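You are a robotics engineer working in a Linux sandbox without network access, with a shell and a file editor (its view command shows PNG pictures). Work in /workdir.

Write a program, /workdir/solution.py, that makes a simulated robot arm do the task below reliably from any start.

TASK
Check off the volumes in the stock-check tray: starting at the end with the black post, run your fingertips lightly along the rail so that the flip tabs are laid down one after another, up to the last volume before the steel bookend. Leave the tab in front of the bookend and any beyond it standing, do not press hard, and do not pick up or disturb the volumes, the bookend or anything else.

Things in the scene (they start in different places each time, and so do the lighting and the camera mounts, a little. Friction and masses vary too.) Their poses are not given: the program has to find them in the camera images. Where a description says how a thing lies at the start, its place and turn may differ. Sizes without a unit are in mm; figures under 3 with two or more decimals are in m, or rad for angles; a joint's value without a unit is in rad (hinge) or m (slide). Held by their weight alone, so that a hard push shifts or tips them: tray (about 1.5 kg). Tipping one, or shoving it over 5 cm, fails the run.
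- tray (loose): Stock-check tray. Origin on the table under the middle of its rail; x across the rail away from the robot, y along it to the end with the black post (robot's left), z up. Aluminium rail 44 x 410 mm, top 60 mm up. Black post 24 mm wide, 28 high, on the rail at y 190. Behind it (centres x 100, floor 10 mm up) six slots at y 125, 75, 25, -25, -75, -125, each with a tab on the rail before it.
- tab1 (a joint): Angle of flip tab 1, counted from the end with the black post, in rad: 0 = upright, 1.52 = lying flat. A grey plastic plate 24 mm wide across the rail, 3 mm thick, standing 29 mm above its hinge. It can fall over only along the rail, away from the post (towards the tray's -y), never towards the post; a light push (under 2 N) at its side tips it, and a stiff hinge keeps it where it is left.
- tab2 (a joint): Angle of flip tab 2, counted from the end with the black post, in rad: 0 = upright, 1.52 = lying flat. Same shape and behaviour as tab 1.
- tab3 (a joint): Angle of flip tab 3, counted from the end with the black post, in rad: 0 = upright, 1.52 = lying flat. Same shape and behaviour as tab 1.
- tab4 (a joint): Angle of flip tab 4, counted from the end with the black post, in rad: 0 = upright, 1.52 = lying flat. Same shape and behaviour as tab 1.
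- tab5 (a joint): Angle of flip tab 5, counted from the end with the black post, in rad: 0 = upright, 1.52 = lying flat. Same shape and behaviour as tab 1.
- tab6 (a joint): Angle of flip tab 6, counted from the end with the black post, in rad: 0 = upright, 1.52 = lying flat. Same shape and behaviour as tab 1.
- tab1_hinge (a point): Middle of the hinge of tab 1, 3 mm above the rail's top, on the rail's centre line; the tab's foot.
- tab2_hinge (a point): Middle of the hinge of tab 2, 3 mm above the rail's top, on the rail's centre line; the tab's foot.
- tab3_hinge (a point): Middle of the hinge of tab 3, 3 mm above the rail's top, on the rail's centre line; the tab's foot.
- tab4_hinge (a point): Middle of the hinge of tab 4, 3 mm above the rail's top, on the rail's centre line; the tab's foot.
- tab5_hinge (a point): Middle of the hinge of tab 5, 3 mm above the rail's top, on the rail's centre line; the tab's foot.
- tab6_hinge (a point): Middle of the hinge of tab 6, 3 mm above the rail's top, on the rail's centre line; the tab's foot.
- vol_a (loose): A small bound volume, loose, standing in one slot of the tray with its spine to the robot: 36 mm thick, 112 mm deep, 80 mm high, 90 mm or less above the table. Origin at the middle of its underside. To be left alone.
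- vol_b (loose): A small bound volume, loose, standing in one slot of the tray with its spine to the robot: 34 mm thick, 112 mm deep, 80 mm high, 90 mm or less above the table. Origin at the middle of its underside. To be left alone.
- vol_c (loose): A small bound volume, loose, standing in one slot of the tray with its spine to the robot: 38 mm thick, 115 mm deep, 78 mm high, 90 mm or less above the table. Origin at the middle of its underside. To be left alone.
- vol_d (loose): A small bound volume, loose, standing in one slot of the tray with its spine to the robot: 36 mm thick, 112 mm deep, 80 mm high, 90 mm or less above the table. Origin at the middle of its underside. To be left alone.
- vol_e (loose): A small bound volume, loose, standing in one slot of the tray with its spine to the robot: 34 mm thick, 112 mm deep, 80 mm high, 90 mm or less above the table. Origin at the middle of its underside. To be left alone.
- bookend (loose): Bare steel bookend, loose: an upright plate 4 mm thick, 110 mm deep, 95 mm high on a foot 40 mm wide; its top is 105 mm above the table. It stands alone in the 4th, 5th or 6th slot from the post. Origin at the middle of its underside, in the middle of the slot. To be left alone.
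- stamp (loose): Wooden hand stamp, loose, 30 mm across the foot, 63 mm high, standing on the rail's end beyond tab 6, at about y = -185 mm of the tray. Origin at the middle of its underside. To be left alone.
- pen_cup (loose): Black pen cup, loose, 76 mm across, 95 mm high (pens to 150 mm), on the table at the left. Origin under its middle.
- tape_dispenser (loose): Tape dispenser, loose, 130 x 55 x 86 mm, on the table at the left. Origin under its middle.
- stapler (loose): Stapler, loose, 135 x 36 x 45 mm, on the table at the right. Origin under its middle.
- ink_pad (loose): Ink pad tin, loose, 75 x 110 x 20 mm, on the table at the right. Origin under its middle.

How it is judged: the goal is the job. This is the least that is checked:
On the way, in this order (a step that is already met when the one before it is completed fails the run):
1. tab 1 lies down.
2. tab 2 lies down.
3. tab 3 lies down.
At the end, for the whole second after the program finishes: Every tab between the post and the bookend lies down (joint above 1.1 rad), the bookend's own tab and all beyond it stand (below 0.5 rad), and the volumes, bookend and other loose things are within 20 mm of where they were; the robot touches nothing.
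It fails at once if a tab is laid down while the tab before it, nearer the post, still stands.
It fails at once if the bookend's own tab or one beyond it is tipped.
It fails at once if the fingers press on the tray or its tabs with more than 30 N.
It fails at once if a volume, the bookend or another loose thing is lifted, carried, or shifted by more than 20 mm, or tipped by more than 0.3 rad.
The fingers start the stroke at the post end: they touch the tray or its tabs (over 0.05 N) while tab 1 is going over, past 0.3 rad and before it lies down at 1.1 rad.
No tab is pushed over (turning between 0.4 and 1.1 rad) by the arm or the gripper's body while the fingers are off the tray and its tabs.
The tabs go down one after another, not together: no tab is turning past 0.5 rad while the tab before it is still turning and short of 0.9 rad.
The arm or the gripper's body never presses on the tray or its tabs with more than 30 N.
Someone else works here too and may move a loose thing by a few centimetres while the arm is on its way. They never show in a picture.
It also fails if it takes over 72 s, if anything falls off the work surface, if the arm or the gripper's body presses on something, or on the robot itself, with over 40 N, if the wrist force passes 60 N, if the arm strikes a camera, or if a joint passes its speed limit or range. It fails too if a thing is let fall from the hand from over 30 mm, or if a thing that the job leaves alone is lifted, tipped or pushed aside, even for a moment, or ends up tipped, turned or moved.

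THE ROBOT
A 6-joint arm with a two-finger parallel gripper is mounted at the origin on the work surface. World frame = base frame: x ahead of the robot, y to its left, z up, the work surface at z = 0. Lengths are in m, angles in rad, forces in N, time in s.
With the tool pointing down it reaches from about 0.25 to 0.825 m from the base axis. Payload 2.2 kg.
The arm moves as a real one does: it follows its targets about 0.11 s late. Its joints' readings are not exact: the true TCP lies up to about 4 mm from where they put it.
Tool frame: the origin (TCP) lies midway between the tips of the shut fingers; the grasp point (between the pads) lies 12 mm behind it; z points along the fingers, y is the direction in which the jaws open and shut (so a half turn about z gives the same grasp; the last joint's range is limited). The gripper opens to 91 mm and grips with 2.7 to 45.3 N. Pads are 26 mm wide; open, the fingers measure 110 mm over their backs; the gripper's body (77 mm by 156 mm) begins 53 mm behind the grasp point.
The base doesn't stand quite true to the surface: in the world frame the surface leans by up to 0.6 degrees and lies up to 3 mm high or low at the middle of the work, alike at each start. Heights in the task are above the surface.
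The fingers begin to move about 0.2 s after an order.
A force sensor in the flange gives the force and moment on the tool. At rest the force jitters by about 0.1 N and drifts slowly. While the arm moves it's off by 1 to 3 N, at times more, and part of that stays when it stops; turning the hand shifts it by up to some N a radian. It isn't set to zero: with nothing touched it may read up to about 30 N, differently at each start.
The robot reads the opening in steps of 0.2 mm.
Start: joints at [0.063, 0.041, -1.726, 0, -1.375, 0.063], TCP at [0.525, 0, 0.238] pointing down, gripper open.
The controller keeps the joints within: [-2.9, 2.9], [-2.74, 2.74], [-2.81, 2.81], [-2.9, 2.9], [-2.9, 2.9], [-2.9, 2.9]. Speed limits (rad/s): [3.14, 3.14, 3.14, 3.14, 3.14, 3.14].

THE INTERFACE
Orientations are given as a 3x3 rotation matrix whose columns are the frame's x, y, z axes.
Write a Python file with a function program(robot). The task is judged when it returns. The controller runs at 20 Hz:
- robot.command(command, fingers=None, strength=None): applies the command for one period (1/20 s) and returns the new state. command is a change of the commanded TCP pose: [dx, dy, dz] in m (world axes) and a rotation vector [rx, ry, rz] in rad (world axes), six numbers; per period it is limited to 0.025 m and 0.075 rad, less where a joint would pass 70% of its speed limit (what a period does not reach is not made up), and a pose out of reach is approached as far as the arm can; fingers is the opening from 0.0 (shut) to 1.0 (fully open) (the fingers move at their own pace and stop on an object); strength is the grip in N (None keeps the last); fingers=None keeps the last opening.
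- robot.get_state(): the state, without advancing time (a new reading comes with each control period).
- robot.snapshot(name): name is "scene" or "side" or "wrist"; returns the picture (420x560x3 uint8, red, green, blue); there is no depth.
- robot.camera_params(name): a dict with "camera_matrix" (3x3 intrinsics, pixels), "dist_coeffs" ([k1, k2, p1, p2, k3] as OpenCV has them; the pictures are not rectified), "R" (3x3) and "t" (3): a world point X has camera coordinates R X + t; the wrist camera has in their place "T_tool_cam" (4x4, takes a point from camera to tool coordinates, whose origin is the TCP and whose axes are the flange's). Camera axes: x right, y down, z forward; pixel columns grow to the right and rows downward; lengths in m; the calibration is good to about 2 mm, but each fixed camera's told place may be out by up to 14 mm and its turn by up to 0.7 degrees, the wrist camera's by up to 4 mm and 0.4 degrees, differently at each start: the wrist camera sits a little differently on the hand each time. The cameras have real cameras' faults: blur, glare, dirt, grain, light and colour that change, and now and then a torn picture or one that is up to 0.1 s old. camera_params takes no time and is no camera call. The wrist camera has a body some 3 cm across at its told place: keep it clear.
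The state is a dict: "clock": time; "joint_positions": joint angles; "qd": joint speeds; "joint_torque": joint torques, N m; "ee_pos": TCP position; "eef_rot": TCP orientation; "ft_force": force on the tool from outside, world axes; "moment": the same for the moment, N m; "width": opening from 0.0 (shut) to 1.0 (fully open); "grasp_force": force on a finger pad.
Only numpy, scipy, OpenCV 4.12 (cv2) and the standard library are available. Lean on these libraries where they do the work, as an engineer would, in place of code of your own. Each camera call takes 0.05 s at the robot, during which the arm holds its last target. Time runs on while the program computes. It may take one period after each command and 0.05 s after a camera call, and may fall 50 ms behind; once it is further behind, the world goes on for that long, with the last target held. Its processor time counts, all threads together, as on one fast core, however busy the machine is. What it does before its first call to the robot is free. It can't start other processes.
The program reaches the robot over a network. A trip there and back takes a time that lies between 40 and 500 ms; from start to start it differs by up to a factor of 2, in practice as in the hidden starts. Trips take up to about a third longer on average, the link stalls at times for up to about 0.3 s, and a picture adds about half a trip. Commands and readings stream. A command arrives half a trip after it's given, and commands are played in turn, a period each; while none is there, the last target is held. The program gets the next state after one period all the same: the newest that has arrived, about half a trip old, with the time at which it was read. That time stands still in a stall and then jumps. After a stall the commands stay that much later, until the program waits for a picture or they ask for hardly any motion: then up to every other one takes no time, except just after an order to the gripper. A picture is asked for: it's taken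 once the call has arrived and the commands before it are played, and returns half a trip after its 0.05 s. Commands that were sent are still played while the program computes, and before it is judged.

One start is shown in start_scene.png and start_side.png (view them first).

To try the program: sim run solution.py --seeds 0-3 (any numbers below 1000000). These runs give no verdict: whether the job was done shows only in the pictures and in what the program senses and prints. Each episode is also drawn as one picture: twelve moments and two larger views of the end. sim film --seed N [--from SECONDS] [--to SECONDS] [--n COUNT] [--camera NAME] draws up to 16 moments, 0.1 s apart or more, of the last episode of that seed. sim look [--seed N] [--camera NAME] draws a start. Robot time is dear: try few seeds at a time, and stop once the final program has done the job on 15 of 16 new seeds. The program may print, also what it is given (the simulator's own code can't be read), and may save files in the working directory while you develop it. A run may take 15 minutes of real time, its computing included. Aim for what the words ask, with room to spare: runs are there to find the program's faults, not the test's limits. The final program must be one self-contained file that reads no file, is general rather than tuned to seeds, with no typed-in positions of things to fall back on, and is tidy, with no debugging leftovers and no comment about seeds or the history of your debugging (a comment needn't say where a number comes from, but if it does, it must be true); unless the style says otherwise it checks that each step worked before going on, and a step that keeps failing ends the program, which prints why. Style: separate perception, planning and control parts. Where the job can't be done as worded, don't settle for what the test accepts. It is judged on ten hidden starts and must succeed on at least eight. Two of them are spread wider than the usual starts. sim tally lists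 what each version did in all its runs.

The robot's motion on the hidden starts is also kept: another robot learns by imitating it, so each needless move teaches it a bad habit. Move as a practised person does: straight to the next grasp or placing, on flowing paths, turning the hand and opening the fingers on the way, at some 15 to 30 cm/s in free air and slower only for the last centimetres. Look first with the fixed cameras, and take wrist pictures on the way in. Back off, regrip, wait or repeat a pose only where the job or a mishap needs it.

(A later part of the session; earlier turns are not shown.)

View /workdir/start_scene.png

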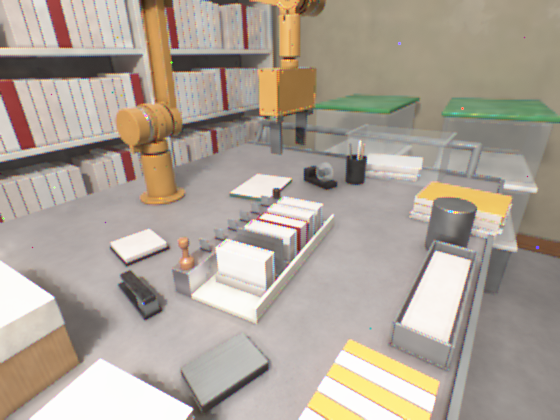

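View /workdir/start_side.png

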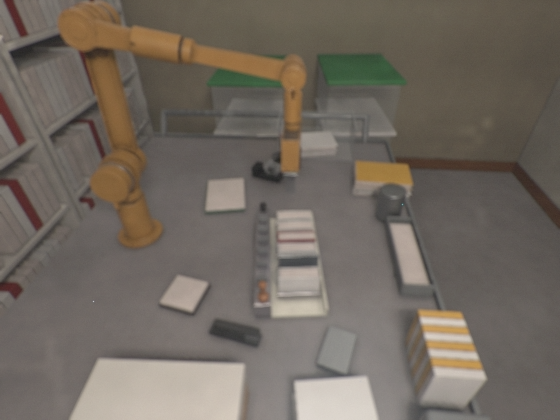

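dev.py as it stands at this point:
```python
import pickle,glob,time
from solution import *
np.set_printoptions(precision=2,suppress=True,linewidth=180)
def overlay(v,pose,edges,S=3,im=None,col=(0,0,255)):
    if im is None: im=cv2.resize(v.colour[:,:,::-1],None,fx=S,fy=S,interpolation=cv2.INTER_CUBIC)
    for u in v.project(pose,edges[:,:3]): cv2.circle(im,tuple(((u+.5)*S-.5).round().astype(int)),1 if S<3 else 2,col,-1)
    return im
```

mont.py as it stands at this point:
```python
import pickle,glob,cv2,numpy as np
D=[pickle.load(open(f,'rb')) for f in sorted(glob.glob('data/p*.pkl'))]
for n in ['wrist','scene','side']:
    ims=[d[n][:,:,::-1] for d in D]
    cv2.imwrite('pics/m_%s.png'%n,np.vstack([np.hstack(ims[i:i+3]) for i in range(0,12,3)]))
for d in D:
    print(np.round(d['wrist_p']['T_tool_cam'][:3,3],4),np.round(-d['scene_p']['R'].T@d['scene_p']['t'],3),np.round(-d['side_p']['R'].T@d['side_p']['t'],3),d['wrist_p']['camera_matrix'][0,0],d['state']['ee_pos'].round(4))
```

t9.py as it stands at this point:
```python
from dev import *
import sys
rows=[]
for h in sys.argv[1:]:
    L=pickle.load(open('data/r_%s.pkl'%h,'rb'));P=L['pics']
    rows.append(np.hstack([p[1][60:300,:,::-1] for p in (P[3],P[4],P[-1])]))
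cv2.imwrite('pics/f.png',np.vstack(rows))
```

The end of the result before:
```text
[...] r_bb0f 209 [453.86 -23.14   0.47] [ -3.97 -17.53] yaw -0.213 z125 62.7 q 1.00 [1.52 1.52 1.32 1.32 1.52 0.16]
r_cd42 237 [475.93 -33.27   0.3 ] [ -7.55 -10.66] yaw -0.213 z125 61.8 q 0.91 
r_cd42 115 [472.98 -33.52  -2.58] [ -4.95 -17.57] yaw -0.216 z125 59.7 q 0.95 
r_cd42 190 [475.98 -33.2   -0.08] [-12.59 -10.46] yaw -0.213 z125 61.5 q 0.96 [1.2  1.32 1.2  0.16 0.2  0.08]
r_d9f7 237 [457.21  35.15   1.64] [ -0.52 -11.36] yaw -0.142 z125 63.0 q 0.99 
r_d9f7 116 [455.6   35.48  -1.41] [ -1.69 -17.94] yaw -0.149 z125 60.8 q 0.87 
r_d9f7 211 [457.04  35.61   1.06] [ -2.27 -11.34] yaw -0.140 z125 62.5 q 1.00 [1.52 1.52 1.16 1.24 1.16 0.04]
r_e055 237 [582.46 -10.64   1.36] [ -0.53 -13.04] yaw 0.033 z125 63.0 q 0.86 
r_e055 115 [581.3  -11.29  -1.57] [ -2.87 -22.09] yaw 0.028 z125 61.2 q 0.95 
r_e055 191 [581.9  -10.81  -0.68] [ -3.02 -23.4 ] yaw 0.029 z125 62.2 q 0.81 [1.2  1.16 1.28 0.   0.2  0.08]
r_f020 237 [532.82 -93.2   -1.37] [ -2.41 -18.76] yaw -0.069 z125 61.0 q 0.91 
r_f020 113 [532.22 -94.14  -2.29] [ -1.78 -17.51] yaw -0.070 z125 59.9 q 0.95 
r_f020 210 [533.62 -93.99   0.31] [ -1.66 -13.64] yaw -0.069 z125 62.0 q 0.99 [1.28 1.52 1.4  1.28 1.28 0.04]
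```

```bash
cd /workdir; mkdir -p looks; for s in $(seq 500 559); do f=$(sim look --seed $s --camera wrist | sed 's/picture: //'); mv $f looks/$s.png; done
cat > t13.py <<'E'
from dev import *
from multiprocessing import Pool
d=pickle.load(open(sorted(glob.glob('data/p*.pkl'))[0],'rb'));p,s=d['wrist_p'],d['state']
def one(f):
    im=cv2.imread(f)[:,:,::-1].copy();m,mq=measure_mount(im,p);v=wrist_view(im,p,m,s)
    xs,ys,yaws=np.arange(.36,.66,.007),np.arange(-.15,.15,.007),np.arange(-.6,.6,.05)
    g=best_poses(score_grid(v,xs,ys,yaws,7),xs,ys,yaws,1)[0][0];T,q=track_tray(v,g,SLOT_Y);b=bookend_slot(v,T)
    o=cv2.resize(im[:300,:,::-1],None,fx=.6,fy=.6)
    if b is not None: cv2.circle(o,tuple((v.project(T,np.array([[.06,SLOT_Y[b]*1e-3,.09]]))[0]*.6).astype(int)),5,(0,255,0),-1)
    cv2.putText(o,f[6:9]+' '+str(b),(3,175),0,.5,(0,255,255),1)
    return '%s mq %.2f dm %s T %s yaw %.2f z %.1f q %.2f %s %s'%(f[6:9],mq,((m-p['T_tool_cam'])[:3,3]*1e3).round(1),(T[:2,3]*1e3).round(),yaw_of(T),apply(T,[0,.125,.06])[2]*1e3,q,slot_oddness(v,T),b),o
R=Pool(4).map(one,sorted(glob.glob('looks/*.png')))
print('\n'.join(r[0] for r in R));cv2.imwrite('pics/f.png',np.vstack([np.hstack([r[1] for r in R[i:i+6]]) for i in range(0,60,6)]))
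E
OMP_NUM_THREADS=1 python3 t13.py
```

View /workdir/pics/f.png

```text
500 mq 0.89 dm [-3.  -1.2 -2.1] T [515. -45.] yaw -0.06 z 62.4 q 0.87 [0.02 0.03 0.03 0.02 0.02 0.75] 5
501 mq 0.74 dm [-2.6 -0.2  2. ] T [465.  65.] yaw 0.02 z 63.0 q 0.96 [0.18 0.08 0.1  0.09 0.68 0.09] 4
502 mq 0.77 dm [-2.6  0.2 -2. ] T [435.   1.] yaw -0.03 z 62.3 q 0.94 [0.01 0.02 0.01 0.02 0.52 0.02] 4
503 mq 0.97 dm [-1.9 -2.1  0.9] T [ 521. -100.] yaw -0.00 z 60.8 q 0.98 [0.05 0.04 0.05 0.05 0.83 0.05] 4
504 mq 0.91 dm [2.2 2.5 0.1] T [509. -36.] yaw 0.10 z 62.7 q 0.87 [0.02 0.02 0.01 0.01 0.37 0.04] 4
505 mq 0.89 dm [-1.  -2.9 -0.4] T [497.  -2.] yaw 0.24 z 63.1 q 0.92 [0.02 0.03 0.02 0.51 0.04 0.03] 3
506 mq 0.98 dm [-0.7  1.1  2.4] T [529. -56.] yaw -0.09 z 60.1 q 0.54 [0.1  0.02 0.01 0.01 0.01 0.01] None
507 mq 0.87 dm [ 0.4 -0.8  0.9] T [590.  35.] yaw -0.01 z 61.2 q 0.90 [ nan 0.03 0.01 0.01 0.8  0.04] 4
508 mq 0.83 dm [ 2.5 -2.1 -0.2] T [486. -60.] yaw -0.18 z 62.9 q 0.77 [0.05 0.07 0.07 0.53 0.04 0.05] 3
509 mq 0.96 dm [-0.3  2.4 -1.6] T [504. 120.] yaw 0.06 z 64.1 q 0.24 [ nan  nan 0.02 0.05 0.54 0.12] 4
510 mq 0.96 dm [-1.2 -1.9  1.1] T [550.  49.] yaw -0.05 z 64.7 q 0.96 [0.03 0.03 0.01 0.04 0.72 0.08] 4
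511 mq 0.95 dm [0.3 0.6 0.7] T [509. 106.] yaw 0.20 z 60.7 q 0.76 [ nan  nan 0.06 0.03 0.04 0.54] 5
512 mq 0.71 dm [-2.2 -1.5  1.4] T [435.  80.] yaw -0.14 z 62.4 q 1.00 [0.01 0.02 0.01 0.02 0.7  0.06] 4
513 mq 0.95 dm [-0.5  0.1  1.7] T [588.  -6.] yaw -0.06 z 63.0 q 0.88 [ nan  nan 0.01 0.59 0.02 0.01] 3
514 mq 0.85 dm [-2.8 -0.3 -0.1] T [489. 126.] yaw -0.05 z 63.9 q 0.95 [ nan  nan 0.02 0.02 0.58 0.04] 4
515 mq 0.94 dm [-3.8 -1.7  0.7] T [532.   3.] yaw 0.21 z 62.9 q 0.80 [0.01 0.02 0.01 0.36 0.01 0.01] 3
516 mq 0.97 dm [ 0.3  1.4 -1.2] T [586. -38.] yaw -0.03 z 60.3 q 0.78 [0.02 0.02 0.02 0.02 0.02 0.62] 5
517 mq 0.69 dm [1.1 1.3 1.8] T [492. -12.] yaw -0.19 z 59.0 q 0.86 [0.06 0.04 0.02 0.02 0.5  0.03] 4
518 mq 0.91 dm [1.9 1.8 0.2] T [508.  99.] yaw 0.12 z 64.5 q 0.86 [ nan 0.03 0.02 0.03 0.03 0.33] 5
519 mq 0.96 dm [ 0.1 -2.2 -1.6] T [518. -54.] yaw -0.03 z 61.2 q 0.86 [0.03 0.03 0.02 0.03 0.67 0.02] 4
520 mq 0.99 dm [-2.8  1.5 -0.8] T [580. -58.] yaw -0.11 z 59.8 q 0.85 [ nan 0.06 0.04 0.44 0.01 0.03] 3
521 mq 0.99 dm [-3.   1.9  0.3] T [521. -66.] yaw -0.23 z 61.0 q 0.99 [0.14 0.11 0.12 0.59 0.13 0.06] 3
522 mq 0.95 dm [ 0.4 -1.6 -1. ] T [546.  16.] yaw -0.14 z 62.8 q 0.97 [0.02 0.02 0.02 0.02 0.02 0.68] 5
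523 mq 0.99 dm [-1.7  2.6 -1.3] T [533. 136.] yaw 0.04 z 58.3 q 0.60 [ nan  nan 0.03 0.03 0.5  0.07] 4
524 mq 0.97 dm [-1.1 -2.1  0.4] T [515. -29.] yaw -0.13 z 60.8 q 0.74 [0.11 0.08 0.05 0.44 0.06 0.12] 3
525 mq 0.82 dm [-4.  -0.6 -1.8] T [533. -69.] yaw -0.21 z 61.3 q 0.95 [0.11 0.05 0.04 0.01 0.02 0.69] 5
526 mq 0.85 dm [ 1.  -2.7  0.1] T [445. -59.] yaw 0.19 z 61.7 q 0.94 [0.05 0.03 0.02 0.66 0.04 0.07] 3
527 mq 0.97 dm [-2.2 -0.3  2.2] T [ 576. -101.] yaw 0.01 z 60.7 q 0.99 [0.08 0.03 0.01 0.01 0.01  nan] None
528 mq 0.86 dm [-2.5 -3.1  0.8] T [457.  26.] yaw -0.17 z 62.8 q 0.93 [0.02 0.03 0.01 0.02 0.53 0.02] 4
529 mq 0.96 dm [-2.2 -2.2 -1.3] T [558.  50.] yaw -0.13 z 63.0 q 1.00 [0.09 0.06 0.07 0.08 0.1  0.54] 5
530 mq 0.98 dm [ 0.3 -1.1 -1.6] T [553.  43.] yaw 0.03 z 60.8 q 0.90 [0.03 0.03 0.02 0.02 0.04 0.57] 5
531 mq 0.85 dm [-2.8  2.6  0.3] T [489.   6.] yaw 0.14 z 62.5 q 0.93 [0.02 0.02 0.02 0.05 0.05 0.43] 5
532 mq 0.82 dm [-2.3  1.4  0.2] T [505.   0.] yaw 0.19 z 62.7 q 0.87 [0.04 0.02 0.03 0.04 0.57 0.07] 4
533 mq 0.84 dm [2.2 1.3 0.9] T [445.   6.] yaw -0.09 z 62.8 q 0.89 [0.03 0.02 0.02 0.64 0.02 0.04] 3
534 mq 0.91 dm [-0.7  1.7 -1.5] T [558.  92.] yaw 0.22 z 72.4 q 0.47 [ nan  nan 0.03 0.62 0.03 0.01] 3
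535 mq 0.95 dm [0.9 1.5 0.4] T [507. -32.] yaw 0.07 z 62.1 q 0.94 [0.04 0.02 0.02 0.02 0.6  0.18] 4
536 mq 0.89 dm [-2.1 -1.  -1.7] T [538. -14.] yaw 0.16 z 62.8 q 0.85 [0.06 0.05 0.05 0.07 0.49 0.04] 4
537 mq 0.96 dm [-3.9  1.4  1.4] T [536.  -1.] yaw 0.00 z 61.5 q 0.35 [0.24 0.38 0.26 0.13 0.15 0.21] None
538 mq 0.95 dm [ 0.3  0.2 -2.8] T [471. -50.] yaw -0.26 z 62.0 q 0.85 [0.08 0.05 0.01 0.01 0.65 0.05] 4
539 mq 0.88 dm [ 0.1 -0.  -0.9] T [540.  57.] yaw -0.12 z 67.0 q 0.96 [0.07 0.04 0.02 0.04 0.62 0.05] 4
540 mq 0.96 dm [ 0.7 -0.3 -1.9] T [512. -84.] yaw 0.24 z 61.7 q 0.94 [0.04 0.04 0.06 0.5  0.02 0.04] 3
541 mq 0.97 dm [ 2.  -2.1 -1.3] T [499.  96.] yaw 0.02 z 64.6 q 0.99 [ nan 0.02 0.03 0.02 0.03 0.5 ] 5
542 mq 0.86 dm [ 0.1 -2.1 -1.8] T [492. 173.] yaw -0.24 z 64.5 q 0.91 [ nan  nan 0.02 0.03 0.03 0.53] 5
543 mq 0.81 dm [-0.6  2.   0.9] T [432. -86.] yaw -0.03 z 61.4 q 0.96 [0.09 0.04 0.02 0.02 0.68 0.05] 4
544 mq 0.88 dm [ 1.7 -0.3  0.2] T [552.  10.] yaw -0.05 z 63.2 q 0.92 [0.05 0.02 0.01 0.01 0.61 0.03] 4
545 mq 0.90 dm [ 0.7 -0.6  1.2] T [493.  94.] yaw 0.23 z 65.1 q 0.83 [ nan 0.02 0.04 0.64 0.02 0.02] 3
546 mq 0.98 dm [-2.4 -1.9 -1.3] T [584. -80.] yaw 0.00 z 60.7 q 0.99 [0.02 0.02 0.01 0.62 0.05 0.03] 3
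547 mq 0.94 dm [ 2.  -0.8  0.5] T [554. -33.] yaw -0.02 z 62.3 q 0.89 [0.03 0.02 0.03 0.03 0.04 0.7 ] 5
548 mq 0.91 dm [-4.2 -1.3  0.5] T [424. -74.] yaw 0.00 z 60.2 q 0.93 [0.03 0.02 0.02 0.02 0.02 0.56] 5
549 mq 0.83 dm [-1.8  0.2 -1.8] T [560. -14.] yaw -0.12 z 62.7 q 0.85 [0.06 0.04 0.02 0.02 0.53 0.04] 4
550 mq 0.88 dm [-2.5  2.7 -1.6] T [461. 114.] yaw 0.09 z 61.5 q 0.96 [ nan 0.07 0.04 0.04 0.03 0.69] 5
551 mq 0.95 dm [-2.  -0.1 -0.6] T [561. -57.] yaw -0.18 z 59.3 q 0.86 [0.05 0.04 0.01 0.02 0.56 0.04] 4
552 mq 0.96 dm [ 0.4  2.1 -1.3] T [544.  18.] yaw 0.10 z 58.8 q 0.55 [0.05 0.03 0.04 0.43 0.16 0.06] 3
553 mq 0.87 dm [-0.4  2.  -0.6] T [515.  27.] yaw 0.15 z 62.8 q 0.99 [0.08 0.07 0.07 0.07 0.54 0.09] 4
554 mq 0.89 dm [-2.1  0.  -2.2] T [527.  34.] yaw 0.17 z 63.7 q 0.99 [0.04 0.03 0.01 0.02 0.03 0.59] 5
555 mq 0.84 dm [ 0.1 -0.5  1.7] T [ 454. -141.] yaw 0.11 z 59.6 q 0.87 [0.1  0.06 0.01 0.07 0.05  nan] None
556 mq 0.88 dm [-1.6 -0.5  2. ] T [445. -36.] yaw -0.24 z 61.4 q 0.91 [0.01 0.01 0.01 0.54 0.02 0.01] 3
557 mq 0.98 dm [-0.3  0.4  2. ] T [532. -12.] yaw 0.14 z 62.3 q 0.87 [0.13 0.11 0.05 0.12 0.11 0.49] 5
558 mq 0.99 dm [ 1.4  0.5 -2.1] T [577. -87.] yaw -0.18 z 60.8 q 0.99 [ nan 0.05 0.11 0.08 0.48 0.02] 4
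559 mq 0.97 dm [ 0.5 -0.5 -2.7] T [519.  -3.] yaw 0.05 z 62.2 q 0.87 [0.13 0.04 0.02 0.04 0.04 0.42] 5
```

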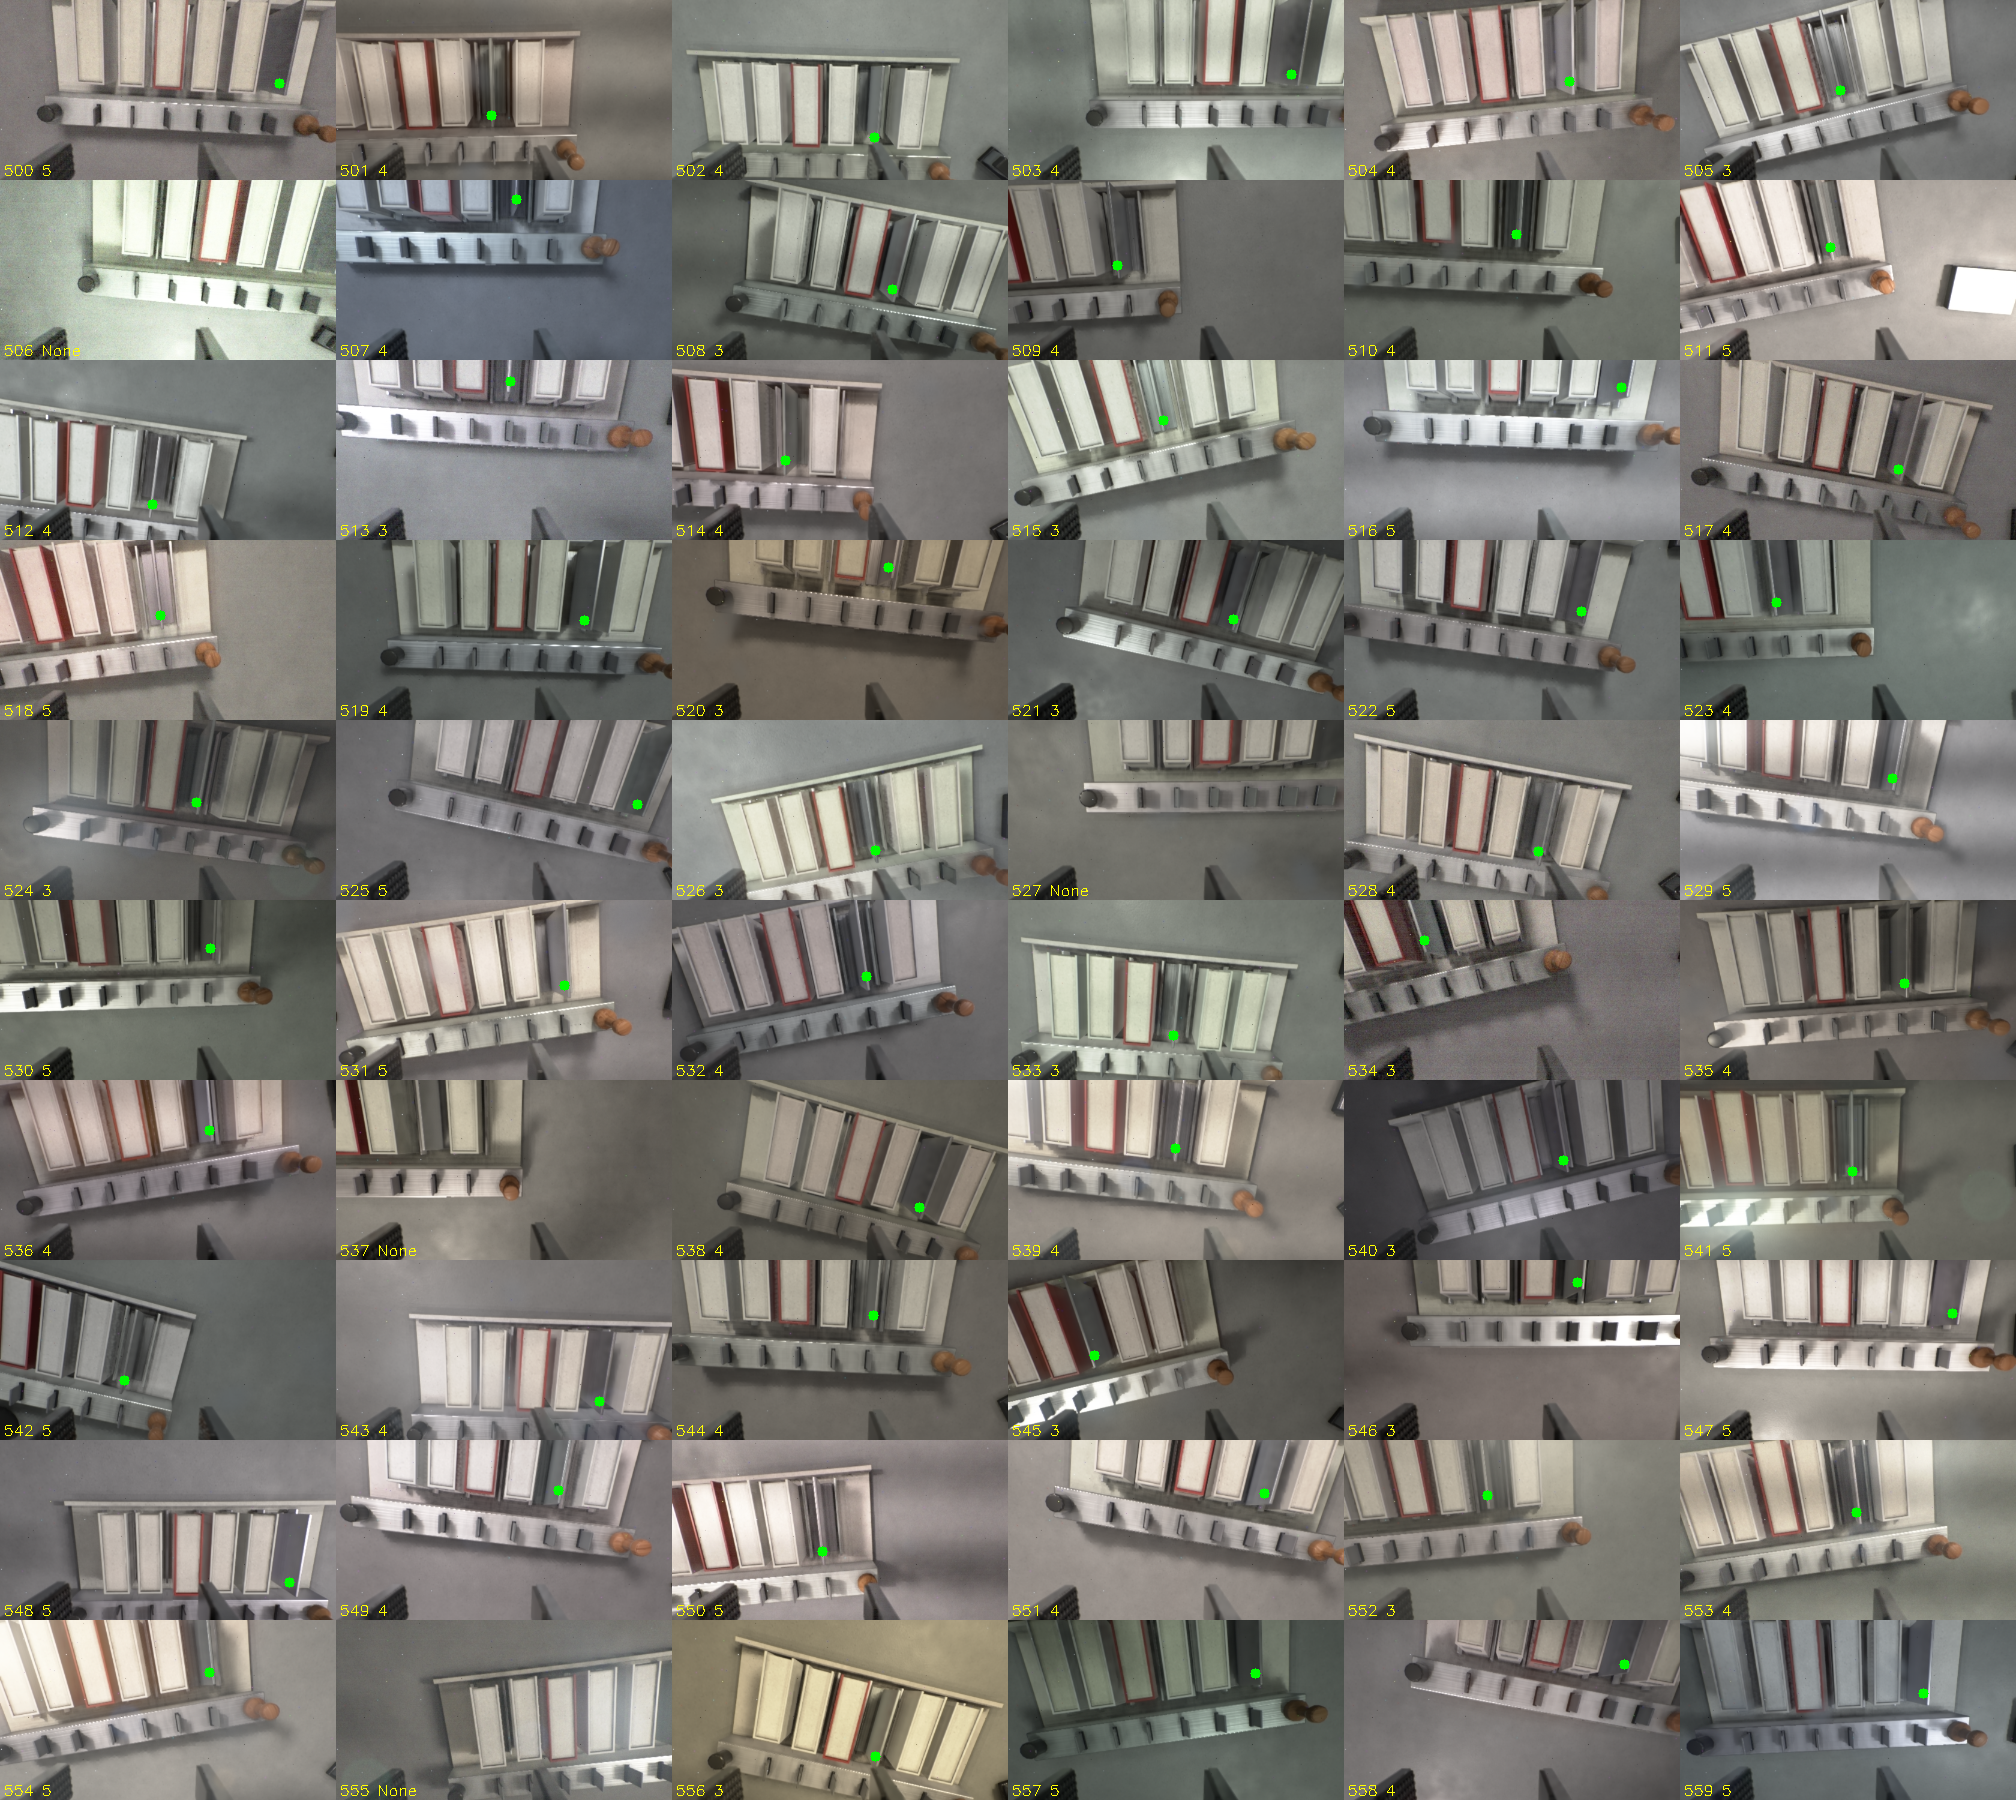

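```bash
cd /workdir; for s in 542 523 514 509 537 550 511 518 545; do f=$(sim look --seed $s --camera side | sed 's/picture: //'); mv $f /tmp/s$s.png; done
python3 - <<'E'
import cv2,numpy as np
I=[cv2.resize(cv2.imread('/tmp/s%d.png'%s)[100:290,200:420],None,fx=2.7,fy=2.7,interpolation=cv2.INTER_CUBIC) for s in (542,523,514,509,537,550,511,518,545)]
cv2.imwrite('pics/g.png',np.vstack([np.hstack(I[i:i+3]) for i in (0,3,6)]))
E
cat > t14.py <<'E'
from dev import *
d=pickle.load(open(sorted(glob.glob('data/p*.pkl'))[0],'rb'));p,s=d['wrist_p'],d['state'];ims=[]
for k,g in {552:(.54,.07,.1),506:(.52,-.11,-.09),509:(.50,.17,.06),523:(.533,.15,.04),534:(.56,.09,.22),537:(.536,.16,0)}.items():
    im=cv2.imread('looks/%d.png'%k)[:,:,::-1].copy();m,mq=measure_mount(im,p);v=wrist_view(im,p,m,s)
    span=np.arange(-14,15)*.005;xs,ys,yaws=g[0]+span,g[1]+span,g[2]+np.arange(-8,9)*.035
    for r,sc in best_poses(score_grid(v,xs,ys,yaws,7),xs,ys,yaws,4):
        T,mt=fit_tray(v,r,SLOT_Y,[(0,y*MM,0,0,0,0) for y in(-2.5,0,2.5)]);print(k,r[:2,3]*1e3,round(sc,1),T[:3,3]*1e3,round(np.sum(mt-.4),1),mt.mean().round(2))
    T,q=track_tray(v,flat_pose(g[0],g[1],0,g[2]),SLOT_Y);print('  ->',T[:3,3]*1e3,q);eye=v.eye(T)
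    ims.append(overlay(v,T,unhidden(np.vstack([frame_edges(8)] + [hinge_edges(y, eye, 4) for y in SLOT_Y]), eye),2)[:560,:1000] if k!=506 else overlay(v,T,frame_edges(8),2)[:560,120:])
cv2.imwrite('pics/f.png',np.vstack([np.hstack(ims[i:i+2]) for i in(0,2,4)]))
E
python3 t14.py
```

View /workdir/pics/g.png

View /workdir/pics/f.png

```text
552 [540.  70.] 30.1 [539.16  70.46   2.69] 15.1 0.98
552 [545.  20.] 26.3 [544.29  18.3    3.16] 6.8 0.55
552 [535. 120.] 24.1 [534.   121.76   2.  ] 8.7 0.82
552 [545.   0.] 22.9 [546.07   2.82   5.26] -6.5 0.28
  -> [539.14  70.41   2.45] 0.8843087491950469
506 [ 525. -105.] 42.6 [ 524.55 -104.76   -1.06] 34.0 1.0
506 [530. -55.] 32.5 [529.   -55.55  -1.56] 10.0 0.54
506 [ 520. -155.] 31.9 [ 519.79 -154.64   -2.02] 18.9 0.73
506 [ 470. -100.] 18.1 [ 470.73 -100.86    3.41] -6.9 0.29
  -> [ 524.55 -104.76   -1.06] 0.996899022790697
509 [500. 170.] 25.8 [501.41 166.48   3.44] 14.7 0.99
509 [505. 120.] 22.2 [504.32 119.61   3.26] -3.5 0.27
509 [505. 105.] 20.0 [505.11 107.68   3.44] -9.1 0.06
509 [495. 215.] 18.6 [498.2  216.11   3.31] 8.5 0.75
  -> [501.4  166.47   3.44] 0.8238251877581135
523 [533. 135.] 22.6 [533.24 136.15  -1.21] 10.7 0.99
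523 [533.  85.] 18.0 [534.93  87.56  -2.22] -0.9 0.36
523 [478. 135.] 17.1 [480.49 134.77   2.48] 7.8 0.7
523 [533. 120.] 16.6 [533.51 123.98  -1.56] 0.3 0.41
  -> [533.21 136.13  -1.26] 0.5958110655317258
534 [560.  90.] 21.7 [558.36  92.26   9.88] 8.4 1.0
534 [570.  45.] 20.8 [569.65  42.98   9.4 ] 0.3 0.42
534 [545. 140.] 16.4 [547.72 138.33   9.07] 3.9 0.79
534 [550. 125.] 16.3 [548.99 133.06   9.12] 6.5 0.81
  -> [558.35  92.24   9.7 ] 0.46538794637386943
537 [536. 150.] 23.3 [535.95 148.41   1.25] 10.7 1.0
537 [536. 100.] 19.4 [535.87 100.58  -0.24] -4.5 0.21
537 [481. 150.] 15.7 [481.41 148.99  -0.56] 7.6 0.68
537 [536. 200.] 14.0 [535.97 197.7    2.36] 2.5 0.52
  -> [535.96 148.42   1.34] 0.5982895684064956
```

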